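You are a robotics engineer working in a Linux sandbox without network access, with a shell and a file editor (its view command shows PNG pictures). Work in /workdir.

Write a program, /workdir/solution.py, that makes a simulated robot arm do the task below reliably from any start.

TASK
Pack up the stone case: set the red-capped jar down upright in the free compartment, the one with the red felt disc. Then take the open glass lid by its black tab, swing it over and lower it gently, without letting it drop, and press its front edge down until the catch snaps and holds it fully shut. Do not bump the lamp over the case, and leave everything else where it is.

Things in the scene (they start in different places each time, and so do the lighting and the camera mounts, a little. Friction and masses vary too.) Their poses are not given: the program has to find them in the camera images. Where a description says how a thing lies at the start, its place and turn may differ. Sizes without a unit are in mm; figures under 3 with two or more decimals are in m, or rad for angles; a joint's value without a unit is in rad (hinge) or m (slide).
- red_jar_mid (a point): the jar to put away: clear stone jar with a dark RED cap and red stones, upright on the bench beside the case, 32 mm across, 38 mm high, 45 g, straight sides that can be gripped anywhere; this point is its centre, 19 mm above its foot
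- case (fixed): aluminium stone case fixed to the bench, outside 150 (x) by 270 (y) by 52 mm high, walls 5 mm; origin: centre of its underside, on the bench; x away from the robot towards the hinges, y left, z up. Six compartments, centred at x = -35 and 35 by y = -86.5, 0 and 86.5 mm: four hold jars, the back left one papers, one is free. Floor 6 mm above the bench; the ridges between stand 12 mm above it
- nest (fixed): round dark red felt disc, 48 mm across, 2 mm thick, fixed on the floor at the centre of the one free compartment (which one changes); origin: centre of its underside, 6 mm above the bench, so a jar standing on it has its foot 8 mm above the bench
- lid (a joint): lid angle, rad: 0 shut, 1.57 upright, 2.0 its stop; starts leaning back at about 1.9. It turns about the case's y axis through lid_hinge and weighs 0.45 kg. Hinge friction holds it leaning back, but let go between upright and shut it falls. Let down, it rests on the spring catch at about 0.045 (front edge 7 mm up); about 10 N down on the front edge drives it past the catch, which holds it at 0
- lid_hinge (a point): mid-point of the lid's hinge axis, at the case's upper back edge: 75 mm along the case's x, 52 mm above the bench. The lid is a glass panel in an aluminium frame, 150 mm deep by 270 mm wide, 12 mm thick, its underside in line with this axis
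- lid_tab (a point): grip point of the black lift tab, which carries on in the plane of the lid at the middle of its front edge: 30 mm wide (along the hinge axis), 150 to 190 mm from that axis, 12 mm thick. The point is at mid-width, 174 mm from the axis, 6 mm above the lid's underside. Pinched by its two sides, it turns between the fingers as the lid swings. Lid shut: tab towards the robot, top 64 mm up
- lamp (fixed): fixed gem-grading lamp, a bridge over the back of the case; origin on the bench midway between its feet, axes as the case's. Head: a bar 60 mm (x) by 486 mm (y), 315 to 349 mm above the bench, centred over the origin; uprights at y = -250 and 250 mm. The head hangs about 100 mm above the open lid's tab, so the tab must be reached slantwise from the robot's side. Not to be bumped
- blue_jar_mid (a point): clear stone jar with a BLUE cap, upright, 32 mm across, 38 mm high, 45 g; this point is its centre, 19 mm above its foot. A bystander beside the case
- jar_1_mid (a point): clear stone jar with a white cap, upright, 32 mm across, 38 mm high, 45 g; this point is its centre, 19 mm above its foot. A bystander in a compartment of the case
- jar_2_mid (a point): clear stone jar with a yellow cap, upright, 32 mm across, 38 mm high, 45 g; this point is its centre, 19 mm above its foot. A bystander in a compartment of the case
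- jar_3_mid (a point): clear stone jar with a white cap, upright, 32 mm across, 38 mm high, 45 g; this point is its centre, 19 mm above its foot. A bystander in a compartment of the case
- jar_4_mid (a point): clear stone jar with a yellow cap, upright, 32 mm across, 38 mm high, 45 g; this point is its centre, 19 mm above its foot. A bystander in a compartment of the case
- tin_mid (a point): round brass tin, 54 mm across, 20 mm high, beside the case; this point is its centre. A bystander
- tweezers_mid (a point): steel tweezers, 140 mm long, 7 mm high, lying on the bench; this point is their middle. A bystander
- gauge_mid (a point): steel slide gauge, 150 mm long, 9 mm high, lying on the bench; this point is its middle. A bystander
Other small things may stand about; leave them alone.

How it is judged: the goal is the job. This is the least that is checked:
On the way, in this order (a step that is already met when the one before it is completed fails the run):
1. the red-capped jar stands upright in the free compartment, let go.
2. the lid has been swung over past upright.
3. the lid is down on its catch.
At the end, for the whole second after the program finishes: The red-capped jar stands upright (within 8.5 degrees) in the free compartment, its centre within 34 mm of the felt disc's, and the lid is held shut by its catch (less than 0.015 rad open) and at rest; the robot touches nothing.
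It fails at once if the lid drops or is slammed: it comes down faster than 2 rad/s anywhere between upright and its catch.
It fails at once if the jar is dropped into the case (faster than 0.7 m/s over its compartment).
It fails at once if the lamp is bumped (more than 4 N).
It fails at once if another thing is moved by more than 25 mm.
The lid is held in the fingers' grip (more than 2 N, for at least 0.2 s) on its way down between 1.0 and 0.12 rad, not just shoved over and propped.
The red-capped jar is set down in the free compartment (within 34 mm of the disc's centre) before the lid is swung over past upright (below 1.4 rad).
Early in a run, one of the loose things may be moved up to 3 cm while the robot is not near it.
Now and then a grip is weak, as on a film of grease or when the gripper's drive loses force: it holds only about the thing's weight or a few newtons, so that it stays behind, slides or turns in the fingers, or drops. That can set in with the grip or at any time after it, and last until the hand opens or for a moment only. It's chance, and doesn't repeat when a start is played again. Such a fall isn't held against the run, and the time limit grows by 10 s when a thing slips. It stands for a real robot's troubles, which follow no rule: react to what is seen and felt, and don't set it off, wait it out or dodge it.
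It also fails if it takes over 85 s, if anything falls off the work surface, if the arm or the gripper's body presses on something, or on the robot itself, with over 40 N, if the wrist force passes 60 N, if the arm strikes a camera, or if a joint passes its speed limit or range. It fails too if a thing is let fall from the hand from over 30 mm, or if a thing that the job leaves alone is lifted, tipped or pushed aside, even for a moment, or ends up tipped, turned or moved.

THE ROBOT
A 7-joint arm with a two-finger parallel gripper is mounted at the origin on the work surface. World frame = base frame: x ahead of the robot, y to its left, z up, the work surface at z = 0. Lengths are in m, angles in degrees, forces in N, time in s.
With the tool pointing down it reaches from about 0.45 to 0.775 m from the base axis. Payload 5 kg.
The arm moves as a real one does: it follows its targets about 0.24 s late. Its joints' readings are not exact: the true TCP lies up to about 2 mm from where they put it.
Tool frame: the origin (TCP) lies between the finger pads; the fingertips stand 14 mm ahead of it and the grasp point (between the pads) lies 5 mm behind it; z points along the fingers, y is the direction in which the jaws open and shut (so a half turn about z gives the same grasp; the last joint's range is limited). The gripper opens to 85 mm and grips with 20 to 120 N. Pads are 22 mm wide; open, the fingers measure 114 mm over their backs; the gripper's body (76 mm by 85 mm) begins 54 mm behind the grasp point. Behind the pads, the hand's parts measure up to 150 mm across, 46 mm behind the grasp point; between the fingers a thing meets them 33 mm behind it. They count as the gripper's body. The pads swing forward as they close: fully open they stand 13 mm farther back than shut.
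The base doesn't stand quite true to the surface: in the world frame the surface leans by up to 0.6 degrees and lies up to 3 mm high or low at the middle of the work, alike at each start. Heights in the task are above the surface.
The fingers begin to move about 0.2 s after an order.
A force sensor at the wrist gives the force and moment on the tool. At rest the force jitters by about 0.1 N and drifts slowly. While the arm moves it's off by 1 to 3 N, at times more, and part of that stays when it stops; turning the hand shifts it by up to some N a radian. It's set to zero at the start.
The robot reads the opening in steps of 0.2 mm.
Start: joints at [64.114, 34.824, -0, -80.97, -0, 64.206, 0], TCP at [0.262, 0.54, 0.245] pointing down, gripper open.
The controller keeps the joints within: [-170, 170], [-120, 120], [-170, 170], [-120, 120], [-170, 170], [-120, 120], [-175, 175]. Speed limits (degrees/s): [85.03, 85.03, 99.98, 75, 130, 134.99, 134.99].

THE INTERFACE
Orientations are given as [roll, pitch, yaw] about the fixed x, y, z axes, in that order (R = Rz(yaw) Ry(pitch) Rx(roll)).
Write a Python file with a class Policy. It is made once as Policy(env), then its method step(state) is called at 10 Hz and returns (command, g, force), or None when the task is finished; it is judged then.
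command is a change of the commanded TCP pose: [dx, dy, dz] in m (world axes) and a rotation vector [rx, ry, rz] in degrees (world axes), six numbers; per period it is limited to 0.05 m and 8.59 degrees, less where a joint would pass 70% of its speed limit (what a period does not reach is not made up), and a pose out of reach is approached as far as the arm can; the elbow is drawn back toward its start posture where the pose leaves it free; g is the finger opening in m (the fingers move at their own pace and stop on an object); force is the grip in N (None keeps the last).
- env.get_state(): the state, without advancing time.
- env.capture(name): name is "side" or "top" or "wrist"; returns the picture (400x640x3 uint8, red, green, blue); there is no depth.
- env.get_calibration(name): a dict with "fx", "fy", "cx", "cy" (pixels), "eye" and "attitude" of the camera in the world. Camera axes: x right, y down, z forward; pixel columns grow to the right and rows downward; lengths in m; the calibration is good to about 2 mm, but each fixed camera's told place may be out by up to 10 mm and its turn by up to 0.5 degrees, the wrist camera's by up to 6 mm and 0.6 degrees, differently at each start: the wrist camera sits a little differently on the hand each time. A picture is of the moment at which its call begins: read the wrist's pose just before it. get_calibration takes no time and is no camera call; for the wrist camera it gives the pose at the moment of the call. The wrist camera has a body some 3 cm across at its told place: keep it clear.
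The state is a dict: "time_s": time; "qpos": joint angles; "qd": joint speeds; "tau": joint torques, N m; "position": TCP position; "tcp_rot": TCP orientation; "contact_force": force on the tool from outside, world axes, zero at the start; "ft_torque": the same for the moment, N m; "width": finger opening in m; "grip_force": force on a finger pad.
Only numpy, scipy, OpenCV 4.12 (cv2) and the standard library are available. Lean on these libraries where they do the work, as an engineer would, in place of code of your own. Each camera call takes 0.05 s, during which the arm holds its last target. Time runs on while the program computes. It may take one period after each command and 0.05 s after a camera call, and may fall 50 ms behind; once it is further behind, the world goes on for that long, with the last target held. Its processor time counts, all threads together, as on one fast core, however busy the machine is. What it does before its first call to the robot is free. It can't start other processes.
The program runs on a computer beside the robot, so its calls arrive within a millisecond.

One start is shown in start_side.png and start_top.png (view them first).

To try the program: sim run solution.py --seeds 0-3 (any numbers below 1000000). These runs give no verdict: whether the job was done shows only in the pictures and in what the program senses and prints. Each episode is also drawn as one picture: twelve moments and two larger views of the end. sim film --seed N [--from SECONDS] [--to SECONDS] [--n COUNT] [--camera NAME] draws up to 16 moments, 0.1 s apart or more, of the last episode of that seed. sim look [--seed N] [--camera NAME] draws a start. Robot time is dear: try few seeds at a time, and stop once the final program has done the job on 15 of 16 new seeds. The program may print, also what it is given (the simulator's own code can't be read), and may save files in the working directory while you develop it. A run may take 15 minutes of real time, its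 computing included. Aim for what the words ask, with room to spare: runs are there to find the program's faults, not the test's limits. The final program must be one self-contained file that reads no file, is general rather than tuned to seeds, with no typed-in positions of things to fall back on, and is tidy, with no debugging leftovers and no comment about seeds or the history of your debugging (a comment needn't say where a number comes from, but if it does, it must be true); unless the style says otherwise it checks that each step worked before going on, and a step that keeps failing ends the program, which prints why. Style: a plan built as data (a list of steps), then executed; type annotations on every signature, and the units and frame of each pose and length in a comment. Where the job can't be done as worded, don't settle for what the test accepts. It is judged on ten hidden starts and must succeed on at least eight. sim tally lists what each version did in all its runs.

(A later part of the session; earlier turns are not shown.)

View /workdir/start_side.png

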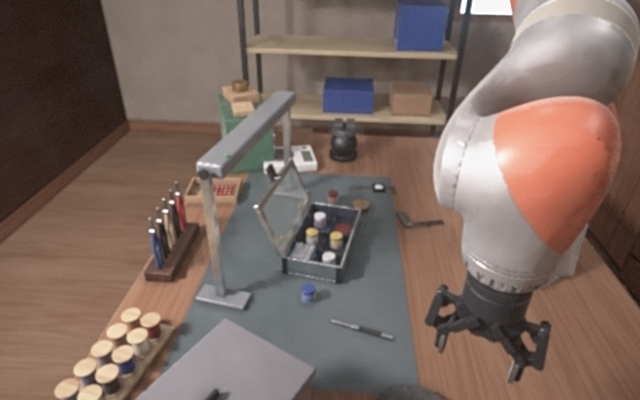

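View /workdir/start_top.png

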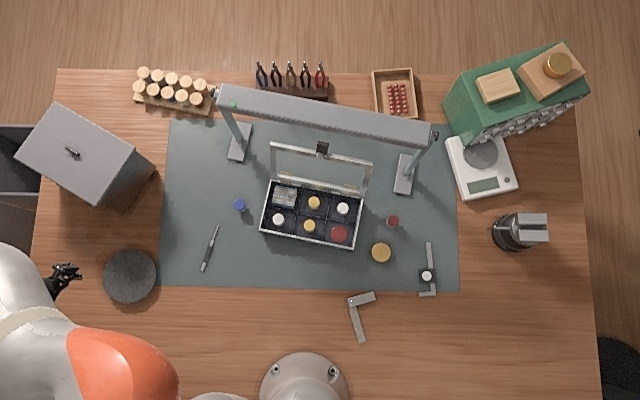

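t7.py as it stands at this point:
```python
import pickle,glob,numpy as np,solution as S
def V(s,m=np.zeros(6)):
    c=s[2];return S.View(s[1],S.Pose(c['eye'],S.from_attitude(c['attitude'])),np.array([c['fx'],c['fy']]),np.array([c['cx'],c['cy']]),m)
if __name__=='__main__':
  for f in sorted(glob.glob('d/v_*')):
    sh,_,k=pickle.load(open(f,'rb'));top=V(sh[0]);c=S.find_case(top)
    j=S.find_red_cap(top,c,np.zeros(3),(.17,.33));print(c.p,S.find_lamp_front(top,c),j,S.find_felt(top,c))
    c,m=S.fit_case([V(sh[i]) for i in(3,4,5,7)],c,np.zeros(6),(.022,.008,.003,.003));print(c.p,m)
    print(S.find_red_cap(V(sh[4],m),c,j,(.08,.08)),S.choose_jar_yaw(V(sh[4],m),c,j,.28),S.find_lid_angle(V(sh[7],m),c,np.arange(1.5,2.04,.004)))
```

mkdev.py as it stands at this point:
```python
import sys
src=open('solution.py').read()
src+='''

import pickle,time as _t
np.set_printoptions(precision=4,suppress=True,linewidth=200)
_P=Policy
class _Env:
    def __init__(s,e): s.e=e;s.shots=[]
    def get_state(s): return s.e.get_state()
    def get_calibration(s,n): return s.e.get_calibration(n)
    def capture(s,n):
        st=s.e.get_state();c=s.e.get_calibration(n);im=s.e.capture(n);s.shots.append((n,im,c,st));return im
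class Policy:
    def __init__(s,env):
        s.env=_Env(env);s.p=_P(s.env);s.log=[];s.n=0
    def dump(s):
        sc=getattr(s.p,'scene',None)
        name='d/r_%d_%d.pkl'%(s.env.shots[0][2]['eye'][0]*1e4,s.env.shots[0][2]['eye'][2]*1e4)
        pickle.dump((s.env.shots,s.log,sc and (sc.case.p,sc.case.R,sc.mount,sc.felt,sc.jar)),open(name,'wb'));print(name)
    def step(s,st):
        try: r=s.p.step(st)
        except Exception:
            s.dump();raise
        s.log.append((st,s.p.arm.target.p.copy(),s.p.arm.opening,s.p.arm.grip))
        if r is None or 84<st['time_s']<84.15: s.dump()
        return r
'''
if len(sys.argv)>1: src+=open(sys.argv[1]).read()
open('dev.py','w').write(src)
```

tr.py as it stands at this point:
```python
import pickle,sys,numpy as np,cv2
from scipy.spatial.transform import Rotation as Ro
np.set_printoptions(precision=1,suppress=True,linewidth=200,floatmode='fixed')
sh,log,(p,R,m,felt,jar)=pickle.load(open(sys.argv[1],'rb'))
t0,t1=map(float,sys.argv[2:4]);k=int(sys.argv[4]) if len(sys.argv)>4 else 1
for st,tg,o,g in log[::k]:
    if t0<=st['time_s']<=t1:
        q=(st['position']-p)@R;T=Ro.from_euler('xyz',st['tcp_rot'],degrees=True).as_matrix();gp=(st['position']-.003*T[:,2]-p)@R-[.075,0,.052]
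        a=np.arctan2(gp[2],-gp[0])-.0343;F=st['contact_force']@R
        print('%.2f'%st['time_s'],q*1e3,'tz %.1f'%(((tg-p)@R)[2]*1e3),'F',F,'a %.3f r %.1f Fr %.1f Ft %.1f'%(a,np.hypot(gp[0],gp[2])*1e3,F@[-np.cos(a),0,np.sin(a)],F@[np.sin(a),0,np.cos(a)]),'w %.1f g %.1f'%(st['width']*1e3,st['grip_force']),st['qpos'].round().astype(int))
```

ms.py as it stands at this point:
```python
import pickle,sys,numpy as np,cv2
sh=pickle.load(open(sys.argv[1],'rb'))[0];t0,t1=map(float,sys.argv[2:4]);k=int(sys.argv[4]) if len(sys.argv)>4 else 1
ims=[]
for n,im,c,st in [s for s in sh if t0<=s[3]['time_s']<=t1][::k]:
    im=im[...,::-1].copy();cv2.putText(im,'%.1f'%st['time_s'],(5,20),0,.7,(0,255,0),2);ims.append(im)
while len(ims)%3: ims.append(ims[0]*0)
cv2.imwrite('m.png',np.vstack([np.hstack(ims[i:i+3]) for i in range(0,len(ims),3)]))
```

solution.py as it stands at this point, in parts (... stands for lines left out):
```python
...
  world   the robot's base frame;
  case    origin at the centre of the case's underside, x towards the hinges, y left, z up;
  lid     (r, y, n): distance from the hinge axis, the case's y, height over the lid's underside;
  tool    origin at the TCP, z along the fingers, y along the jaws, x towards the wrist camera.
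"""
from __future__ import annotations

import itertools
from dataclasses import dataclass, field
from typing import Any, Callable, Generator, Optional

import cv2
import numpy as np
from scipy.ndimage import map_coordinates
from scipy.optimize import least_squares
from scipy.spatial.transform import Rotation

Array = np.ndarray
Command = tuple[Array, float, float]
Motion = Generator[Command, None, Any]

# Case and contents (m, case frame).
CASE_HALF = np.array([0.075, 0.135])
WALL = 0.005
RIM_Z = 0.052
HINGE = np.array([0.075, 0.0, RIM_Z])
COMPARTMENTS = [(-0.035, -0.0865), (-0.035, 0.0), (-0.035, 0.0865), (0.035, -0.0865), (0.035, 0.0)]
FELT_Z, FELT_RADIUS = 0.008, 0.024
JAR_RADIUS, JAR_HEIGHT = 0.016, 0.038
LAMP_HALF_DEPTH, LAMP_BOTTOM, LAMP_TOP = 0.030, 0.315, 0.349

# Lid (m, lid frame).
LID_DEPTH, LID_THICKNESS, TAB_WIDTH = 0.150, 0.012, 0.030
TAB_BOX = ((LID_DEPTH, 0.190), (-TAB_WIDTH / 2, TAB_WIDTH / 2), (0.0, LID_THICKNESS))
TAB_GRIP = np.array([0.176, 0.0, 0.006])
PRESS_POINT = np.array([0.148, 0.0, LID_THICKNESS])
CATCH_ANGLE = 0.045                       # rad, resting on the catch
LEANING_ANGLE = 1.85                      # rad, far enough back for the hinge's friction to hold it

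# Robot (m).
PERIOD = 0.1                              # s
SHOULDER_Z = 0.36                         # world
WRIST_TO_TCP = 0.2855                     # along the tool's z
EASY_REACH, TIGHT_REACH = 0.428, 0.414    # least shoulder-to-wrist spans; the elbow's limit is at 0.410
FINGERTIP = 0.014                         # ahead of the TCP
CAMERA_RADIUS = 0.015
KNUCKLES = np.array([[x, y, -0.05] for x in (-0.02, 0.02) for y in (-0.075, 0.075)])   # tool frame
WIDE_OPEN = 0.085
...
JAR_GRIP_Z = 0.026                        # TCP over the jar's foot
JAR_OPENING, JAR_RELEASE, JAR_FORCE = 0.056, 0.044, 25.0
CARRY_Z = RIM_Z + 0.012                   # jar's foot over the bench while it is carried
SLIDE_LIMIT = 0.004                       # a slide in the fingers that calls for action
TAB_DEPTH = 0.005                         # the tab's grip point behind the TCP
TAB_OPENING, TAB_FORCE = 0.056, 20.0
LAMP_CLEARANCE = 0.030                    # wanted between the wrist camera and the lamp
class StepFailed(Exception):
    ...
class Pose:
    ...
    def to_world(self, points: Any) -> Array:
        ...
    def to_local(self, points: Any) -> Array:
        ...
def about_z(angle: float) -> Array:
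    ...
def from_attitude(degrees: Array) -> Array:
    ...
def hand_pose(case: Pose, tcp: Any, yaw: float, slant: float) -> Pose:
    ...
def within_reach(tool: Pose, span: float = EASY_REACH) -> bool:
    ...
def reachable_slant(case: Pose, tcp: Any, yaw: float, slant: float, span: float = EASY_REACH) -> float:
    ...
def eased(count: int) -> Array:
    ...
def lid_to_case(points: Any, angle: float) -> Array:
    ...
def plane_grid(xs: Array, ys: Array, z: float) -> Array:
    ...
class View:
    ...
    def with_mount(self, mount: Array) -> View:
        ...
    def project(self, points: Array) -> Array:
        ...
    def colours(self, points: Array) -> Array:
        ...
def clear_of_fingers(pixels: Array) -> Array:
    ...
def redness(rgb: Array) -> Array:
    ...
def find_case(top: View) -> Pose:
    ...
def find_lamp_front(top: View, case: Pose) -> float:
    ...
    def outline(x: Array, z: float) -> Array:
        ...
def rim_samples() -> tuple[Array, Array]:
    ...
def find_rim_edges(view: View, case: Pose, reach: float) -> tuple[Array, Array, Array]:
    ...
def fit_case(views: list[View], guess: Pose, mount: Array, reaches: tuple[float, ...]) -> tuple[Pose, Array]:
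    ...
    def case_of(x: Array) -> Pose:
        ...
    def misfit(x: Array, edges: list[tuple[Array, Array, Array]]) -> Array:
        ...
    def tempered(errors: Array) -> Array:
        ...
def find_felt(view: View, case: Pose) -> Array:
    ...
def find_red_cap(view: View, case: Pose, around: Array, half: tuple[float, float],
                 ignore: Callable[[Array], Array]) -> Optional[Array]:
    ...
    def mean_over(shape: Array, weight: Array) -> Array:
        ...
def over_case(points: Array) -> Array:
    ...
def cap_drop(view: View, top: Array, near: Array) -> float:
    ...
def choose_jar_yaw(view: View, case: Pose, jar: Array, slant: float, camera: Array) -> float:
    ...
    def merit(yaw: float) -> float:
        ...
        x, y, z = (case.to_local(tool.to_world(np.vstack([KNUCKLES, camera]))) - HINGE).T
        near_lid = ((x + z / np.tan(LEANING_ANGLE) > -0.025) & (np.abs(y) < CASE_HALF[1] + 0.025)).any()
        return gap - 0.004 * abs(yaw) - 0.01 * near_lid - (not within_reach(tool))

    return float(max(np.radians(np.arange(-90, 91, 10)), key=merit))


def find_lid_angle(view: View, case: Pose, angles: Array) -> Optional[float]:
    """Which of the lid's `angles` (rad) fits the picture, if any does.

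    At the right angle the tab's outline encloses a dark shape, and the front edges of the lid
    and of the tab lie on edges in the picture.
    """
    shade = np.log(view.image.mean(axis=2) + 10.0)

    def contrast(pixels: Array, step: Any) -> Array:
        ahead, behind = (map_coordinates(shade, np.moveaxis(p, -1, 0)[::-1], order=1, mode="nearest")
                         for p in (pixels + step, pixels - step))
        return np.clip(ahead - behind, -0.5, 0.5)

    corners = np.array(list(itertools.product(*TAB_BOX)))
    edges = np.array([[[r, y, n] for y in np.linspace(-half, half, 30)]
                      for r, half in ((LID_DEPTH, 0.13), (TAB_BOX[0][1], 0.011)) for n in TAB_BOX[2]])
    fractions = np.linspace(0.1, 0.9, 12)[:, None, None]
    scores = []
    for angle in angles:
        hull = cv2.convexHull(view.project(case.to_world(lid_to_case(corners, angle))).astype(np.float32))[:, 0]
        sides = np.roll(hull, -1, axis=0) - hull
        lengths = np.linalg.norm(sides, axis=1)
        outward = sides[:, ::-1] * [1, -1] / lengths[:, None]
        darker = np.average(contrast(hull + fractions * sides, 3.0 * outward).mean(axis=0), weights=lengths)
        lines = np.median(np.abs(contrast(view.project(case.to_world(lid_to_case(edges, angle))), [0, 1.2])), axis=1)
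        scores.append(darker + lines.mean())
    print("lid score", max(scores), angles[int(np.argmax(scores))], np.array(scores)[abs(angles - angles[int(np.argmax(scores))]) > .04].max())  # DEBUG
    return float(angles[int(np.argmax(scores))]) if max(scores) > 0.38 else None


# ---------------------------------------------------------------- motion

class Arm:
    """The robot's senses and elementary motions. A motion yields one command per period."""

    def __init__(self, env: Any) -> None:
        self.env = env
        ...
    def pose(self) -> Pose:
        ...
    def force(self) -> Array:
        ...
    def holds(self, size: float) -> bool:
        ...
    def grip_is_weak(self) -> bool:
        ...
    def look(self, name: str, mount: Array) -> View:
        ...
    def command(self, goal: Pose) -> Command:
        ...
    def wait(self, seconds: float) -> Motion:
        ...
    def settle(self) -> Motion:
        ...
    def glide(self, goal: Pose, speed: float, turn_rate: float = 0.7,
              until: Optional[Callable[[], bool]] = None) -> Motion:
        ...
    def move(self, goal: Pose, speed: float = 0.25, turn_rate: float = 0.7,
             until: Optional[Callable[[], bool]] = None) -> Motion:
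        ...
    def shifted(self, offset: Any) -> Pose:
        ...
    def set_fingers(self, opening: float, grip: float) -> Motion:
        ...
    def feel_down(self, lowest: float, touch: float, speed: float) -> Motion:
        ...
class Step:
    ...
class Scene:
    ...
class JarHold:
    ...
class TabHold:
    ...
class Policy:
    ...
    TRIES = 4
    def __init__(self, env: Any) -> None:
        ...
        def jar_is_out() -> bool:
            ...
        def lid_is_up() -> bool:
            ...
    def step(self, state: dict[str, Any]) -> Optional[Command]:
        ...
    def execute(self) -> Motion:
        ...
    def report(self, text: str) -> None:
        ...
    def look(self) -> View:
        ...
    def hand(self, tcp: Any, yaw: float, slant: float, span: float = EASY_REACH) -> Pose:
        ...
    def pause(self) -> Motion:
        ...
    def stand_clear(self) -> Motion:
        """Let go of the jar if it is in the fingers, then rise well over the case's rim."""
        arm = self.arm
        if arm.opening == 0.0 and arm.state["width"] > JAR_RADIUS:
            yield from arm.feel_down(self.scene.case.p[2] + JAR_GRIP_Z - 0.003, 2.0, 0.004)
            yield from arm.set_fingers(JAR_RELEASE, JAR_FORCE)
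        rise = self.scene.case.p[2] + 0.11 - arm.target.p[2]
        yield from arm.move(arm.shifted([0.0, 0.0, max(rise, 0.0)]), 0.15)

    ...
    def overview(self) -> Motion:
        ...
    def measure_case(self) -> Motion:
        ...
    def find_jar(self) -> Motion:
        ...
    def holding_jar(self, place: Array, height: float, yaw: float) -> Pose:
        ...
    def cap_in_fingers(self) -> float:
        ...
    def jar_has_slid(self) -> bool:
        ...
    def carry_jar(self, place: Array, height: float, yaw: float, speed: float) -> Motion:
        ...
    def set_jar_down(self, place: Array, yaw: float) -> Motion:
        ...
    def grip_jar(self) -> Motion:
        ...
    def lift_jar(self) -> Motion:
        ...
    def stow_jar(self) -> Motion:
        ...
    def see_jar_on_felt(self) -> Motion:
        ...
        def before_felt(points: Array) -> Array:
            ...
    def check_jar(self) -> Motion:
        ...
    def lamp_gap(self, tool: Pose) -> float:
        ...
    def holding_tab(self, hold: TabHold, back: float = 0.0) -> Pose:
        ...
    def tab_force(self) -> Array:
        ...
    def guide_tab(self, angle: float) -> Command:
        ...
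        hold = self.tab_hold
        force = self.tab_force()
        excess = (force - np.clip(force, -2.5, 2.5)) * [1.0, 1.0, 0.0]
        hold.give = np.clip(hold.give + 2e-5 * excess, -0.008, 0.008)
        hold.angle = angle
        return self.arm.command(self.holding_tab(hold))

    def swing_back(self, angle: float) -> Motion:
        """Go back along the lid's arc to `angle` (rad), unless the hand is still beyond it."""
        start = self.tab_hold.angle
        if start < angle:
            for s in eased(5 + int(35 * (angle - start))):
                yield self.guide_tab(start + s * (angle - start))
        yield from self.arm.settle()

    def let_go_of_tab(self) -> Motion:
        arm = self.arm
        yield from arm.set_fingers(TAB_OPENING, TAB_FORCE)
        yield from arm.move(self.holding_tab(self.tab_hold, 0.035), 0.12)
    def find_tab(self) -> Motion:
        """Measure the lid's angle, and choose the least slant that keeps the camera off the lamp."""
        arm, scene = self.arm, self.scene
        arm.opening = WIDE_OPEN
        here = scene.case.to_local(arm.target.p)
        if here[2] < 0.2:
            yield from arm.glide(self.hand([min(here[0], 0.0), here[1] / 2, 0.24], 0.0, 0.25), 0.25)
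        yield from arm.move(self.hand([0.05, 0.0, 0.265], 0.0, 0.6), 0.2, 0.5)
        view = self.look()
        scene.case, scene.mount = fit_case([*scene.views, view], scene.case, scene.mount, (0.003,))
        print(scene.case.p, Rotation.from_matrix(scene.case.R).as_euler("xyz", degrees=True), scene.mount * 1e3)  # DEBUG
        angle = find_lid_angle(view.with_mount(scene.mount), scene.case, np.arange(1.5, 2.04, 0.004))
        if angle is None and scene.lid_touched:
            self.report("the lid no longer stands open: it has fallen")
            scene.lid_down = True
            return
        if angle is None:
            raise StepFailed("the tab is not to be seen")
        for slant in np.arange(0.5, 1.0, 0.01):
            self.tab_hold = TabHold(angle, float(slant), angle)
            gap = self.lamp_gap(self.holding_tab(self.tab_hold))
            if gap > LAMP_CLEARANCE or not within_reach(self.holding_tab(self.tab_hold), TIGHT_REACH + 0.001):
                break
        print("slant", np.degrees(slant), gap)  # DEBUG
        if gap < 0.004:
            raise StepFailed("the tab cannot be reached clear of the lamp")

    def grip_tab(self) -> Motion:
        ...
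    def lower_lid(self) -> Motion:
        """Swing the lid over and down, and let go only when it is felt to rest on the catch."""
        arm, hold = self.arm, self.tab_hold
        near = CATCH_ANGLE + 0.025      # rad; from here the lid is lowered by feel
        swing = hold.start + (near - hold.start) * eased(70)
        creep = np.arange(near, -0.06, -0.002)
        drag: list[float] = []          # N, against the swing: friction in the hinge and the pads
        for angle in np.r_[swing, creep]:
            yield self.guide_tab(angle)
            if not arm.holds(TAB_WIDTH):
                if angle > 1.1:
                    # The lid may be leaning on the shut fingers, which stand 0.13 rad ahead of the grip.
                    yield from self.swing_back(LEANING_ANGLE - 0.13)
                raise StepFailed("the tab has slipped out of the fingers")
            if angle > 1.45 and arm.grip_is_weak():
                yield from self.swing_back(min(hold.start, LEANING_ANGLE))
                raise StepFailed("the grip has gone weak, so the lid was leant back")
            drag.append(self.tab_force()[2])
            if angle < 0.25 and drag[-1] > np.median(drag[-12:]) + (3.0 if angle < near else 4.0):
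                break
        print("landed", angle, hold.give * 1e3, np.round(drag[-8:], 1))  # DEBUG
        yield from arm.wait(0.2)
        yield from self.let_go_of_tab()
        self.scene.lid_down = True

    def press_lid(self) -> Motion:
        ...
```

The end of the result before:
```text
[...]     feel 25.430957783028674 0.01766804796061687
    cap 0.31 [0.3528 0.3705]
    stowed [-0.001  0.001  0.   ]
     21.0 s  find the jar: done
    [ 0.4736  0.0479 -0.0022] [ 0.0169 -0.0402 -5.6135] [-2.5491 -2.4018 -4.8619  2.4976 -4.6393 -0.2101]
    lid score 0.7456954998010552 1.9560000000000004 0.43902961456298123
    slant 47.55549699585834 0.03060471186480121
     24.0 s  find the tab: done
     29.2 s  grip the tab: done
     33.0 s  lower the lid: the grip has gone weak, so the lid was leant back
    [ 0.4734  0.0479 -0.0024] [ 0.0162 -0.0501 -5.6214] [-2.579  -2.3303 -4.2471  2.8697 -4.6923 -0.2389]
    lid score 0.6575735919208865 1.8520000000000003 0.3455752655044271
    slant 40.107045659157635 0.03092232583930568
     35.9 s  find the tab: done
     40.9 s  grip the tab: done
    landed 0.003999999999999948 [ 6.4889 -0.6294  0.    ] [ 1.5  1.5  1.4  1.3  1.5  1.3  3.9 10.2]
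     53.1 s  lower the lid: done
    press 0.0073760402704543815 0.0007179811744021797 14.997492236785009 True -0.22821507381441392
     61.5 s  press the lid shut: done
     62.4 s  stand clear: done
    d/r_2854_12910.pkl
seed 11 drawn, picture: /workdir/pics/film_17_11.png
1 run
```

```bash
cd /workdir; python3 - <<'E'
s=open('solution.py').read()
def sub(a,b):
    global s
    assert a in s,a
    s=s.replace(a,b)
sub('''        if arm.opening == 0.0 and arm.state["width"] > JAR_RADIUS:
''','''        if arm.opening == 0.0:
            yield from arm.set_fingers(0.0, arm.grip)
        if arm.opening == 0.0 and arm.holds(2 * JAR_RADIUS):
''')
sub("LEANING_ANGLE = 1.85                      # rad, far enough back for the hinge's friction to hold it","LEANING_ANGLE = 1.78                      # rad, safely past upright and well short of the stop")
sub('''                    # The lid may be leaning on the shut fingers, which stand 0.13 rad ahead of the grip.
                    yield from self.swing_back(LEANING_ANGLE - 0.13)
''','''                    yield from self.lean_lid_back()     # it may be resting on the shut fingers
''')
sub("self.swing_back(min(hold.start, LEANING_ANGLE))","self.lean_lid_back()")
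sub('''    def swing_back(self, angle: float) -> Motion:
        """Go back along the lid's arc to `angle` (rad), unless the hand is still beyond it."""
        start = self.tab_hold.angle
        if start < angle:
            for s in eased(5 + int(35 * (angle - start))):
                yield self.guide_tab(start + s * (angle - start))
''','''    def lean_lid_back(self) -> Motion:
        """Go back along the lid's arc to where the lid stays open by itself."""
        start = self.tab_hold.angle
        if start < LEANING_ANGLE:
            for s in eased(5 + int(35 * (LEANING_ANGLE - start))):
                yield self.guide_tab(start + s * (LEANING_ANGLE - start))
''')
sub('''    At the right angle the tab's outline encloses a dark shape, and the front edges of the lid
    and of the tab lie on edges in the picture.''','''    At the right angle the tab's outline encloses a dark shape, and the lid's sides and the front
    edges of the lid and of the tab lie on edges in the picture.''')
sub('''    fractions = np.linspace(0.1, 0.9, 12)''','''    flanks = np.array([[[r, y, 0.0] for r in np.linspace(0.08, 0.147, 30)] for y in (-CASE_HALF[1], CASE_HALF[1])])
    fractions = np.linspace(0.1, 0.9, 12)''')
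sub('''        lines = np.median(np.abs(contrast(view.project(case.to_world(lid_to_case(edges, angle))), [0, 1.2])), axis=1)
        scores.append(darker + lines.mean())''','''        scores.append(darker + sharpness(edges, angle, [0.0, 1.2]) + sharpness(flanks, angle, [1.5, 0.0]))''')
sub('''    corners = np.array(list(itertools''','''    def sharpness(lines: Array, angle: float, step: Any) -> float:
        pixels = view.project(case.to_world(lid_to_case(lines, angle)))
        return float(np.median(np.abs(contrast(pixels, step)), axis=1).mean())

    corners = np.array(list(itertools''')
open('solution.py','w').write(s)
E
cat > t11.py <<'E'
from t7 import *
import cv2
ims=[]
for f in sorted(glob.glob('d/r_*')):
    sh,log,(p,R,m,felt,jar)=pickle.load(open(f,'rb'));c=S.Pose(p,R)
    lid=[s for s in sh[5:] if s[3]['width']>.08 and s[3]['position'][2]>.24][-1]
    print(f,end=' ');S.find_lid_angle(V(lid,m),c,np.arange(1.5,2.04,.004));ims.append(lid[1][60:300,100:520,::-1])
ims+=[ims[0]*0]*(-len(ims)%3)
cv2.imwrite('m.png',np.vstack([np.hstack(ims[i:i+3]) for i in range(0,len(ims),3)]))
E
python3 t11.py
```

View /workdir/m.png

```text
d/r_2744_12638.pkl lid score 0.6171513519085237 1.9400000000000004 0.4500767022336622
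d/r_2804_12804.pkl lid score 0.839896482288853 1.9640000000000004 0.43185516052186057
d/r_2854_12910.pkl lid score 0.7234084084108798 1.8520000000000003 0.36858756309992413
d/r_2906_12694.pkl lid score 0.9726733382874329 1.8880000000000003 0.4934785353171174
d/r_2934_12887.pkl lid score 0.9959192831423094 1.9000000000000004 0.4834465247929929
d/r_2935_12855.pkl lid score 0.8466882953371717 1.8680000000000003 0.48515258809662787
d/r_3011_12610.pkl lid score 0.7936519291708581 1.9280000000000004 0.45821999902279564
d/r_3060_12888.pkl lid score 0.7116758875503078 1.9520000000000004 0.4791733660561126
d/r_3125_12782.pkl lid score 0.7154172022054575 1.8760000000000003 0.3732920016153859
d/r_3160_12747.pkl lid score 0.6638340702344538 1.9240000000000004 0.42939476001548127
d/r_3177_12900.pkl lid score 0.5621569297858309 1.8480000000000003 0.4136828653647748
```

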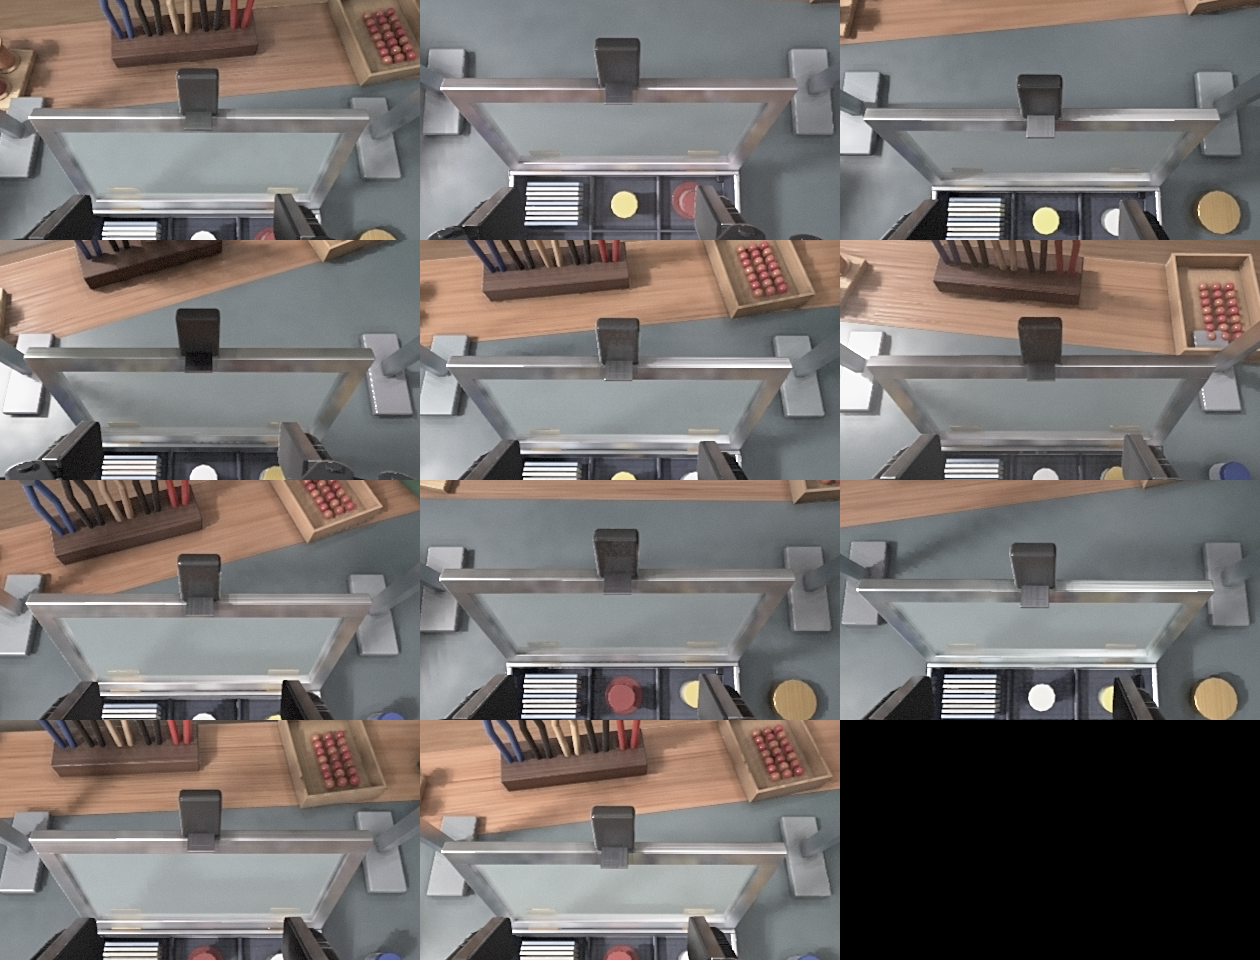

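```bash
cd /workdir; python3 - <<'E'
s=open('solution.py').read()
def sub(a,b):
    global s
    assert a in s,a
    s=s.replace(a,b)
i=s.index("    shade = np.log(view.image.mean(axis=2) + 10.0)\n\n    def contrast");j=s.index("    corners = np.array(list(itertools")
s=s[:i]+'''    shade = np.log(view.image.astype(np.float32) + 10.0)

    def contrast(pixels: Array, step: Any) -> Array:
        ahead, behind = (cv2.remap(shade, p.astype(np.float32), None, cv2.INTER_LINEAR)
                         for p in (pixels + step, pixels - step))
        return np.clip(ahead - behind, -0.5, 0.5)

    def sharpness(lines: Array, angle: float, step: Any) -> float:
        pixels = view.project(case.to_world(lid_to_case(lines, angle)))
        return float(np.median(np.abs(contrast(pixels, step)).max(axis=2), axis=1).mean())

'''+s[j:]
sub('''darker = np.average(contrast(hull + fractions * sides, 3.0 * outward).mean(axis=0), weights=lengths)''','''darker = np.average(contrast(hull + fractions * sides, 3.0 * outward).max(axis=2).mean(axis=0), weights=lengths)''')
sub('''        scene.case, scene.mount = fit_case([*scene.views''','''        if not scene.lid_touched:
            scene.case, scene.mount = fit_case([*scene.views''')
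sub("max(scores) > 0.38","max(scores) > 0.45")
open('solution.py','w').write(s)
E
sed -i 's/\]\[-1\]$/][0]/' t11.py; python3 t11.py; cat > t12.py <<'E'
from t7 import *
for f in sorted(glob.glob('d/v_*')):
    sh,_,k=pickle.load(open(f,'rb'));c=S.find_case(V(sh[0]))
    c,m=S.fit_case([V(sh[i]) for i in(3,4,5,7)],c,np.zeros(6),(.022,.008,.003,.003));S.find_lid_angle(V(sh[7],m),c,np.arange(1.5,2.04,.004))
E
python3 t12.py
cat > inj3.py <<'E'

_init=Policy.__init__
def init(s,env):
    _init(s,env);p=s.p
    p.plan.append(Step("relook",p.find_tab,p.pause,"relook"))
Policy.__init__=init
_step=Policy.step
def step(s,st):
    p=s.p;S_=s.__dict__
    jh=getattr(p,'jar_hold',None);th=getattr(p,'tab_hold',None)
    if jh and not th and p.arm.opening==0 and 'a' not in S_ and st['position'][2]>.06: S_['a']=1;jh.seat-=.006
    if jh and not th and p.arm.opening==0 and 'b' not in S_ and over_case(p.scene.case.to_local(st['position'])): S_['b']=1;jh.seat-=.006
    r=_step(s,st)
    if r is None: return r
    c,g,f=r
    if th and th.angle<th.start-.05 and 'c' not in S_: S_['c']=st['time_s']
    if 'c' in S_ and st['time_s']<S_['c']+.9 and g==0: g=.034
    return c,g,f
Policy.step=step
E
cat > inj4.py <<'E'

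_init=Policy.__init__
def init(s,env):
    _init(s,env);p=s.p
    def tip():
        a,sc=p.arm,p.scene
        yield from a.glide(p.holding_jar(sc.jar,.02,0),.1)
        g=hand_pose(sc.case,sc.jar+[0,0,.036],0,p.jar_hold.slant-1.0)
        yield from a.move(g,.1)
        yield from a.set_fingers(.06,25);yield from a.wait(.5)
        yield from a.move(a.shifted([0,0,.08]))
    p.plan[4:]=[Step("tip",tip,p.pause,"tip"),p.plan[2]]
Policy.__init__=init
E
python3 mkdev.py inj3.py; sim run dev.py --seeds 12;python3 mkdev.py inj4.py; sim run dev.py --seeds 7
```

```text
d/r_2744_12638.pkl lid score 0.685604 1.9400000000000004 0.47328755
d/r_2804_12804.pkl lid score 0.8840723 1.9640000000000004 0.46618903
d/r_2854_12910.pkl lid score 0.898177 1.9560000000000004 0.49673042
d/r_2906_12694.pkl lid score 1.042308 1.8880000000000003 0.5417297
d/r_2934_12887.pkl lid score 1.0513182 1.9000000000000004 0.5133354
d/r_2935_12855.pkl lid score 0.8744674 1.8680000000000003 0.5167588
d/r_3011_12610.pkl lid score 0.8498336 1.9280000000000004 0.4995186
d/r_3060_12888.pkl lid score 0.7562479 1.9520000000000004 0.505147
d/r_3125_12782.pkl lid score 0.7574892 1.8760000000000003 0.3953218
d/r_3160_12747.pkl lid score 0.71814615 1.9240000000000004 0.45461166
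d/r_3177_12900.pkl lid score 0.6704933 1.9040000000000004 0.55526865
lid score 0.7252695 1.9720000000000004 0.5644537
lid score 0.8058703 1.8840000000000003 0.52570224
lid score 0.65611434 1.8960000000000004 0.55308837
seed 12: ran (83.07 s, 0.32 s of it while the program computed)
  peaks (forces smoothed over 0.04 s; joint_speed as a share of its limit): {'wrist_N': 26.17, 'joint_speed': 0.45}
  printed:
    cap 0.25 [0.2983 0.3933]
    lamp 138.32367 17.18032
    [0.428 0.136 0.   ] 0.14400000000000002 [-0.007  0.202  0.   ] [-0.035   0.0865  0.008 ]
      0.1 s  overview: done
    [0.4242 0.1299 0.0003] [ 0.0725 -0.0464 11.8918] [ 0.0353  2.0156  1.4829 -2.2602  1.6548  0.2279]
      6.8 s  measure the case: done
    cap 0.33 [0.3613 0.3945]
    jar [-0.008  0.204  0.   ] JarHold(yaw=0.0, slant=-0.01, seat=0.0, slide=0.0)
      9.1 s  find the jar: done
    cap 0.32 [0.3342 0.3763]
    hover [ 0.002 -0.001  0.   ]
     12.3 s  grip the jar: done
     13.2 s  the jar has slid 6 mm in the fingers
    feel 12.577208430934643 0.003083788207382452
     20.6 s  lift the jar: the grip was poor, so the jar was put back
    cap 0.33 [0.3615 0.3929]
    jar [-0.008  0.204  0.   ] JarHold(yaw=0.0, slant=-0.01, seat=0.0, slide=0.0)
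     23.2 s  find the jar: done
    cap 0.32 [0.3342 0.3744]
    hover [ 0.002 -0.001  0.   ]
     26.4 s  grip the jar: done
     28.0 s  lift the jar: done
     28.9 s  the jar has slid 6 mm in the fingers
    feel 16.627194144274966 0.002472155484859538
     37.8 s  set the jar down: done
    cap 0.35 [0.3776 0.3981]
    stowed [0.002 0.    0.   ]
     39.1 s  check the jar: done
    [ 0.4241  0.13   -0.0002] [ 0.066  -0.082  11.9557] [-0.2156  2.0596  2.6287 -1.4105  2.22   -0.725 ]
    lid score 0.778113 1.9440000000000004 0.5192935
    slant 40.107045659157635 0.00823516056076714
     42.0 s  find the tab: done
     47.2 s  grip the tab: done
     48.6 s  lower the lid: the grip has gone weak, so the lid was leant back
    [ 0.4241  0.13   -0.0002] [ 0.066  -0.082  11.9557] [-0.2156  2.0596  2.6287 -1.4105  2.22   -0.725 ]
    lid score 0.773566 1.9120000000000004 0.52916944
    slant 38.96113006889599 0.011190308287016316
     51.5 s  find the tab: done
     56.5 s  grip the tab: done
    landed 0.007999999999999952 [ 5.4481 -0.2195  0.    ] [1.6 1.2 1.6 1.5 1.4 1.2 1.6 8. ]
     68.5 s  lower the lid: done
    press 0.006145923353340077 -0.0006207304948384063 16.07607903196423 True 0.08490502053700322
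     77.4 s  press the lid shut: done
     78.9 s  stand clear: done
    [ 0.4241  0.13   -0.0002] [ 0.066  -0.082  11.9557] [-0.2156  2.0596  2.6287 -1.4105  2.22   -0.725 ]
    lid score 0.43389723 1.556 0.107140675
     81.7 s  the lid no longer stands open: it has fallen
     81.7 s  relook: done
    d/r_2981_12724.pkl
seed 12 drawn, picture: /workdir/pics/film_18_12.png
1 run
seed 7: stopped at 15.97 s: the arm or the gripper's body pressed on something with over 40 N (arm wrist2 on lamp_c4) (15.97 s, 0.2 s of it while the program computed)
  peaks (forces smoothed over 0.04 s; joint_speed as a share of its limit): {'wrist_N': 7.65, 'joint_speed': 0.49}
  printed:
    cap 0.26 [0.3194 0.4201]
    lamp 137.60512 10.002669
    [0.546 0.062 0.   ] 0.14500000000000002 [-0.055 -0.221  0.   ] [ 0.035  -0.0865  0.008 ]
      0.1 s  overview: done
    [ 0.5474  0.0657 -0.001 ] [-0.0115 -0.0072 -5.7484] [ 0.1646 -0.6676 -1.4507  0.7235 -0.7113 -0.1099]
      7.0 s  measure the case: done
    cap 0.34 [0.3716 0.3911]
    jar [-0.056 -0.221  0.   ] JarHold(yaw=0.5235987755982988, slant=0.28, seat=0.0, slide=0.0)
      9.1 s  find the jar: done
    cap 0.34 [0.3723 0.3904]
    hover [0. 0. 0.]
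     13.0 s  grip the jar: done
seed 7 drawn, picture: /workdir/pics/film_19_7.png
1 run
```

```bash
cd /workdir; cat > t13.py <<'E'
from t7 import *
import cv2,itertools
np.set_printoptions(linewidth=250)
D=[]
for f in sorted(glob.glob('d/v_*')):
    sh,_,k=pickle.load(open(f,'rb'));c=S.find_case(V(sh[0]))
    c,m=S.fit_case([V(sh[i]) for i in(3,4,5,7)],c,np.zeros(6),(.022,.008,.003,.003));D.append((V(sh[7],m),c))
for f in ['d/r_3177_12900.pkl','d/r_2744_12638.pkl']:
    sh,log,(p,R,m,felt,jar)=pickle.load(open(f,'rb'));D.append((V([s for s in sh[5:] if s[3]['width']>.08 and s[3]['position'][2]>.24][0],m),S.Pose(p,R)))
A=np.arange(1.8,2.02,.008);print('       ',(A*100).round().astype(int))
for v,c in D:
    shade=np.log(v.image.astype('f4')+10);print()
    def con(p,st): return np.clip(cv2.remap(shade,(p+st).astype('f4'),None,1)-cv2.remap(shade,(p-st).astype('f4'),None,1),-.5,.5)
    def line(P,st): return (100*np.array([np.median(abs(con(v.project(c.to_world(S.lid_to_case(np.array([P]),a))),st)).max(2)) for a in A])).astype(int)
    for nm,r,n,h in[('tabfar ',.19,.012,.011),('tabnear',.19,0,.011),('lidfar ',.15,.012,.13),('lidnear',.15,0,.13),('inner  ',.136,0,.11)]:
        print(nm,line([[r,y,n] for y in np.linspace(-h,h,30)],[0,1.2]))
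    for y in(-.135,.135):print('flank  ',line([[r,y,0] for r in np.linspace(.08,.147,30)],[1.5,0]))
    o=[]
    for a in A:
        hull=cv2.convexHull(v.project(c.to_world(S.lid_to_case(np.array(list(itertools.product(*S.TAB_BOX))),a))).astype('f4'))[:,0]
        sides=np.roll(hull,-1,0)-hull;L=np.linalg.norm(sides,axis=1);out=sides[:,::-1]*[1,-1]/L[:,None]
        o.append(np.average(con(hull+np.linspace(.1,.9,12)[:,None,None]*sides,3*out).max(2).mean(0),weights=L))
    print('dark   ',(100*np.array(o)).astype(int))
E
python3 t13.py; python3 tr.py d/r_2981_12724.pkl 42 47 3
```

```text
        [180 181 182 182 183 184 185 186 186 187 188 189 190 190 191 192 193 194 194 195 196 197 198 198 199 200 201 202]

tabfar  [ 1  2  2 16 40 29 14  6  1  2 29 18 50 50 35  8  5  3  2  3  3  3  3  3  6 12 17 16]
tabnear [ 2  2  3  3  2  2  2  2  1  2  2 10 39 36 14  9  2  1 13 33 32 50 50  9  7  4  2  2]
lidfar  [ 4 12 50 50 24 13  6  2  1  2  2 13 27 24 11  3  3  2  2  1  1  2  2  2  1  2  3  2]
lidnear [39 28  4  3  3  2  2  1  2  3  2  5 40 50 27 23 11  3  1  1  2  8 21 28 18  8  3  2]
inner   [ 1  1  0  0  0  0  0  1  2  3 15 40 42 18  3  3  2  2  2  2  2  2  3  2  3  3  4 32]
flank   [ 4  4  5  3  2  2  3  3  3  3  2  3  3  3  3  8 15 18 19 17  8  5  4  2  2  1  2  2]
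flank   [11 12  9 12 22 24 21 13  8  6  5  4  4  5  5  6  5  8 27 45 50 50 30  6  7  4  3  3]
dark    [20 21 28 25 17 17 17 12 12 24 13  8  9 11 11 14 24 28 30 30 29 28 28 28 27 24 24 24]

tabfar  [ 3  5 18  8 10 12 10 10 13 50 50 15  8  5  4  3  5  4  3  6 10  8  7  7 15 48 50 39]
tabnear [ 9  4  5  2  4  4  3  3  3  4 17 12  8 12 10  9 17 49 50 33  7  6  4  3  5  5  3  4]
lidfar  [50 43 13 26 18  5  3  2  4 12 18 10  3  2  2  2  2  2  3  2  3  3  3  4  5  3  3  3]
lidnear [29 19  3  2  2  2  3  2  4  5 40 50  9 26 22  7  4  3  3  7 18 16  4  3  2  2  2  2]
inner   [ 0  1  0  1  1  0  1  3  6 30 36 13  3  2  3  1  2  2  2  2  3  3 34 50 34  8 22 23]
flank   [ 4  4  4  7  4  5  4  5  7  7  7  9 11 19 26 29 23 14  7  5  3  2  2  2  1  2  1  2]
flank   [ 3  5  3  5  7 10  6  8  9  9 10 14 21 29 26 11  7  3  2  2  1  1  1  1  1  1  2  1]
dark    [20 25 24 14 12 11 12 21 33 36 37 40 40 30 28 28 27 23 21 21 19 18 13 11 10  7  7  7]

tabfar  [ 2  2  3 17 27  5 21 26 13 14 17 50 50 10 10  6  7 11 13 11 11  9  7  6  6  4  6  5]
tabnear [ 4  6  4  3  4  2  2  3  2  2  3 11 27 13 15 27 15 13 19 50 50 23 10  7  6 10 12 13]
lidfar  [ 2 12 49 31 19 42 22  4  4 10  9 11 16 16  8  5  4  4  2  3  1  2  3  4  3  2  2  2]
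lidnear [ 4 18 16  4  3  3  2  2  2  2  2  4 41 48 18 38 34  8  3  7  9 10 15 17 12  5  4  4]
inner   [ 0  1  0  0  0  1  0  0  1  3  9 23 20  8  4  3  3  2  3  2  2  2  2  3  3 30 50 42]
flank   [ 4  4  3  3  5  6  6  6  7  6  6  7  6  7  7 10 13 21 22 24 22  9  6  4  4  3  1  2]
flank   [ 4  3  3  5  4  8  8  6  6  6  4  4  3  3  5 12 18 29 18 10 10  7  3  2  2  1  1  2]
dark    [17 19 23 25 21 18 12 10 12 22 26 25 26 27 25 16 16 17 19 19 18 19 18 20 19 18 21 21]

tabfar  [ 2  2  1  2 16 26  2 21 24  7  9 13 50 50 11 16  5  5  7 12  6  5  4  5  7  9 15 48]
tabnear [ 2  2  2  2  3  3  3  3  2  2  2  2 10 28  6 15 25  8  7 14 48 50 15 18  8  3  6 12]
lidfar  [ 3  3 29 50 29 47 42  7  2  5  7  8 10  9 11  3  2  2  3  2  2  2  2  2  2  2  2  2]
lidnear [ 1  2  4 31 33  7  4  3  2  3  3  2  6 50 50 32 47 23  3  4  7  7  8  9 13  6  2  2]
inner   [ 0  0  0  0  0  1  0  0  1  1  3  9 37 36 13  3  3  3  3  3  4  3  2  1 48 50 40 27]
flank   [ 1  1  2  2  2  2  2  3  4  4  6  6 10  9  8  6  5  4  4  3  3  3  2  2  1  1  2  1]
flank   [ 1  1  1  1  1  1  2  4  5  4  5  5  5  8  7 12 20 31 27 13  4  3  3  2  1  2  1  1]
dark    [ 8 18 20 27 29 28 17  9  5  7 15 25 24 23 24 20 15 17 20 20 19 20 20 18 14 12 10  8]

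tabfar  [ 4  2  2  2  2  2  2  3  6 26 10  9 27 25 10 12 24 50 35  9  9 11 30 38 17 13  6  5]
tabnear [ 7  2  2  2  3  2  2  4  3  2  2  2  2  2  2  3  4 25 17  3 22 28 12 10 15 50 46 11]
lidfar  [ 3  3  2  2  2  2  8 50 50 16 45 20  8  7  2  3  6 12 14  6  4  4  4  4  3  2  3  3]
lidnear [ 1  1  1  1  1  3 17 26  7  4  3  3  2  2  2  1  3 38 50 10 42 32 14  7  3  3  3 10]
inner   [ 0  1  0  0  0  0  1  1  0  0  0  0  0  1  2  9 25 29  9  4  4  3  2  2  2  2  3  2]
flank   [ 3  3  4  4  3  4  4  5  5  5  6  6  5  6  8 11 13 19 16 10  4  3  2  2  1  1  1  1]
flank   [ 2  2  2  3  3  3  4  4  4  4  5  5  9  7  3  7  5  4  2  4 11 16 10  9 14 11  5  2]
dark    [ 6  6  6  7  9 14 19 21 25 23 18  8  5  6  8 19 23 22 23 23 13  7  8  9 11 14 18 20]
42.02 [ 50.2  -0.2 265.5] tz 265.1 F [-0.4  0.3  0.1] a 1.417 r 217.9 Fr 0.2 Ft -0.3 w 84.9 g 0.0 [  18   10   -1 -117   -3   32    8]
42.37 [ 52.1  -0.2 264.9] tz 259.8 F [-1.0  0.6  1.4] a 1.426 r 217.0 Fr 1.5 Ft -0.8 w 72.8 g 0.0 [  18   10   -1 -117   -3   32    8]
42.67 [ 64.3  -0.3 260.2] tz 251.1 F [ 0.1  0.0 -0.5] a 1.480 r 211.3 Fr -0.5 Ft 0.1 w 55.9 g 0.0 [  19   11   -1 -118   -4   28    9]
42.97 [ 85.5  -0.4 251.9] tz 242.4 F [-0.0 -0.3  0.2] a 1.581 r 202.8 Fr 0.2 Ft -0.0 w 55.9 g 0.0 [  19   13   -2 -118   -6   21   11]
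43.27 [107.6  -0.3 243.4] tz 237.1 F [-0.8 -0.8  1.1] a 1.695 r 196.4 Fr 1.0 Ft -0.9 w 55.9 g 0.0 [  21   16   -4 -119   -8   13   13]
43.57 [121.7  -0.1 238.0] tz 236.6 F [ 0.0 -0.3 -0.4] a 1.771 r 193.7 Fr -0.4 Ft 0.1 w 55.9 g 0.0 [  23   17   -6 -119   -9    8   14]
43.87 [125.1  -0.0 236.8] tz 236.6 F [-0.1  0.2  0.2] a 1.789 r 193.3 Fr 0.2 Ft -0.1 w 55.9 g 0.0 [  24   18   -7 -119   -9    7   15]
44.17 [125.7  -0.0 236.3] tz 229.7 F [0.3 0.7 0.3] a 1.793 r 193.1 Fr 0.3 Ft 0.2 w 55.9 g 0.0 [  24   18   -7 -119   -9    7   15]
44.47 [131.0   0.0 230.1] tz 216.8 F [-0.2  0.6  0.4] a 1.828 r 188.5 Fr 0.4 Ft -0.3 w 55.9 g 0.0 [  25   19   -8 -119   -9    5   15]
44.77 [140.7   0.0 218.5] tz 209.9 F [0.1 0.6 0.5] a 1.898 r 180.5 Fr 0.5 Ft -0.1 w 55.9 g 0.0 [  26   22  -10 -119   -9    1   15]
45.07 [146.8   0.0 211.2] tz 209.9 F [ 0.5  0.3 -0.1] a 1.945 r 176.0 Fr 0.1 Ft 0.5 w 55.9 g 0.0 [  27   23  -11 -119   -9   -2   15]
45.37 [147.9  -0.0 210.0] tz 209.9 F [-0.4  0.3  0.3] a 1.953 r 175.3 Fr 0.1 Ft -0.5 w 55.9 g 0.0 [  27   23  -11 -119   -9   -2   15]
45.67 [148.0  -0.0 209.9] tz 209.9 F [-0.1  0.3  0.2] a 1.954 r 175.2 Fr 0.1 Ft -0.2 w 43.1 g 0.0 [  27   23  -11 -119   -9   -2   15]
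45.97 [148.0   0.0 209.9] tz 209.9 F [-0.1  0.3  0.1] a 1.954 r 175.2 Fr 0.0 Ft -0.2 w 37.8 g 0.0 [  27   23  -11 -119   -9   -2   15]
46.27 [148.0  -0.0 209.9] tz 209.9 F [-0.2  0.3  0.2] a 1.954 r 175.2 Fr 0.1 Ft -0.2 w 33.2 g 0.0 [  27   23  -11 -119   -9   -2   15]
46.57 [148.0  -0.2 209.9] tz 209.9 F [ 0.2 -3.0  1.0] a 1.954 r 175.3 Fr 1.0 Ft -0.1 w 29.5 g 21.0 [  27   23  -11 -119   -9   -2   15]
46.87 [148.0  -0.3 209.9] tz 209.9 F [ 0.4 -3.6  0.9] a 1.954 r 175.3 Fr 1.0 Ft 0.0 w 29.5 g 21.0 [  27   23  -11 -119   -9   -2   15]
```

```bash
cd /workdir; python3 - <<'E'
s=open('solution.py').read()
def sub(a,b):
    global s
    assert a in s,a
    s=s.replace(a,b)
a=s.index("def find_lid_angle");b=s.index("# ---------------------------------------------------------------- motion")
s=s[:a]+'''def find_lid_angle(view: View, case: Pose, angles: Array) -> Optional[float]:
    """Which of the lid's `angles` (rad) fits the picture, if any does.

    At the right angle both edges of the tab's tip, both edges of the lid's front and the edge of
    the glass all lie on edges in the picture.
    """
    lines = [(TAB_TIP, 0.0, 0.011), (TAB_TIP, LID_THICKNESS, 0.011), (LID_DEPTH, 0.0, 0.13),
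             (LID_DEPTH, LID_THICKNESS, 0.13), (GLASS_EDGE, 0.0, 0.11)]     # m, lid frame: r, n, half length
    points = np.array([[[r, y, n] for y in np.linspace(-half, half, 30)] for r, n, half in lines])
    shade = np.log(view.image.astype(np.float32) + 10.0)
    step = np.array([0.0, 1.2], np.float32)     # pixels
    scores = []
    for angle in angles:
        pixels = view.project(case.to_world(lid_to_case(points, angle))).astype(np.float32)
        below, above = (cv2.remap(shade, p, None, cv2.INTER_LINEAR) for p in (pixels + step, pixels - step))
        contrast = np.median(np.abs(below - above).max(axis=2), axis=1)
        scores.append(gmean(np.clip(contrast, 0.02, 0.5)))
    print("lid score", max(scores), angles[int(np.argmax(scores))], np.array(scores)[abs(angles - angles[int(np.argmax(scores))]) > .04].max())  # DEBUG
    return float(angles[int(np.argmax(scores))]) if max(scores) > 0.12 else None


'''+s[b:]
sub("import itertools\n","");sub("import Rotation\n","import Rotation\nfrom scipy.stats import gmean\n")
sub('''LID_DEPTH, LID_THICKNESS, TAB_WIDTH = 0.150, 0.012, 0.030
TAB_BOX = ((LID_DEPTH, 0.190), (-TAB_WIDTH / 2, TAB_WIDTH / 2), (0.0, LID_THICKNESS))
''','''GLASS_EDGE, LID_DEPTH, TAB_TIP = 0.135, 0.150, 0.190    # r
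LID_THICKNESS, TAB_WIDTH = 0.012, 0.030
''')
sub("np.arange(1.5, 2.04, 0.004)","np.arange(1.62, 2.04, 0.004)")
sub("if gap < 0.004:","if gap < 0.002:")
open('solution.py','w').write(s)
E
sed -i 's/np.arange(1.5,/np.arange(1.62,/' t11.py t12.py; python3 t11.py; python3 t12.py;  sed  's/\]\[0\]$/][-1]/' t11.py > t11b.py; python3 t11b.py | grep -E "2981|3177|2854"
sed -i 's/g=hand_pose(sc.case,sc.jar+\[0,0,.036\],0,p.jar_hold.slant-1.0)/g=Pose(sc.case.to_world(sc.jar+[0,0,.036]),sc.case.R@Rotation.from_euler("x",.9).as_matrix()@sc.case.R.T@a.target.R)/' inj4.py
sed -i 's/^    def tip():/    def tip():\n        p.jar_hold.yaw=1.57;yield from p.arm.move(p.holding_jar(p.scene.jar,.02,1.57))/; /glide(p.holding_jar/d' inj4.py; python3 mkdev.py inj4.py; sim run dev.py --seeds 8
```

```text
d/r_2744_12638.pkl lid score 0.31284785 1.9400000000000004 0.08351974
d/r_2804_12804.pkl lid score 0.25562295 1.9640000000000004 0.085915014
d/r_2854_12910.pkl lid score 0.31045756 1.9520000000000004 0.08039662
d/r_2906_12694.pkl lid score 0.364683 1.8880000000000003 0.10563505
d/r_2934_12887.pkl lid score 0.3612624 1.9000000000000004 0.099738635
d/r_2935_12855.pkl lid score 0.35110724 1.8680000000000003 0.14211254
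d/r_2981_12724.pkl lid score 0.2734578 1.9480000000000004 0.10648407
d/r_3011_12610.pkl lid score 0.31808123 1.9240000000000004 0.09425685
d/r_3060_12888.pkl lid score 0.29612687 1.9520000000000004 0.0969729
d/r_3125_12782.pkl lid score 0.28396103 1.8760000000000003 0.0860517
d/r_3160_12747.pkl lid score 0.2684261 1.9240000000000004 0.07165283
d/r_3177_12900.pkl lid score 0.30777884 1.9040000000000004 0.10522221
lid score 0.4148703 1.9000000000000004 0.07446268
lid score 0.30512992 1.8840000000000003 0.10094771
lid score 0.2975519 1.8960000000000004 0.08694008
d/r_2854_12910.pkl lid score 0.2592696 1.8520000000000003 0.09105279
d/r_2981_12724.pkl lid score 0.02034405 1.624 0.019999998
d/r_3177_12900.pkl lid score 0.30332386 1.8480000000000003 0.09857217
seed 8: ran (30.89 s, 0.34 s of it while the program computed)
  peaks (forces smoothed over 0.04 s; joint_speed as a share of its limit): {'wrist_N': 8.52, 'joint_speed': 0.48}
  printed:
    cap 0.24 [0.2654 0.363 ]
    lamp 42.003624 17.312618
    [ 0.476 -0.006  0.   ] 0.15100000000000002 [-0.064 -0.219  0.   ] [-0.035  0.     0.008]
      0.1 s  overview: done
    [ 0.4739  0.0002 -0.001 ] [ 0.0385  0.0052 -8.7505] [ 0.6262 -0.1673 -2.5171  1.124  -0.9648 -0.7317]
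      7.1 s  measure the case: done
    cap 0.33 [0.3571 0.378 ]
    jar [-0.062 -0.219  0.   ] JarHold(yaw=0.0, slant=0.0, seat=0.0, slide=0.0)
      9.3 s  find the jar: done
    cap 0.33 [0.3652 0.3834]
    hover [0.    0.001 0.   ]
     12.5 s  grip the jar: done
     21.4 s  tip: done
    cap 0.18 [0.     0.3621]
     25.8 s  find the jar: the jar is not to be seen upright on the bench or on the felt
    cap 0.18 [0.     0.3603]
     27.0 s  find the jar: the jar is not to be seen upright on the bench or on the felt
    cap 0.18 [0.     0.3596]
     28.3 s  find the jar: the jar is not to be seen upright on the bench or on the felt
    cap 0.18 [0.     0.3599]
     29.5 s  find the jar: the jar is not to be seen upright on the bench or on the felt
     29.5 s  stopping, because 'find the jar' failed 4 times
    d/r_3125_12782.pkl
seed 8 drawn, picture: /workdir/pics/film_20_8.png
1 run
```

```bash
cd /workdir; cp d/r_3125_12782.pkl d/lying.pkl; python3 ms.py d/lying.pkl 25 28.5
```

View /workdir/m.png

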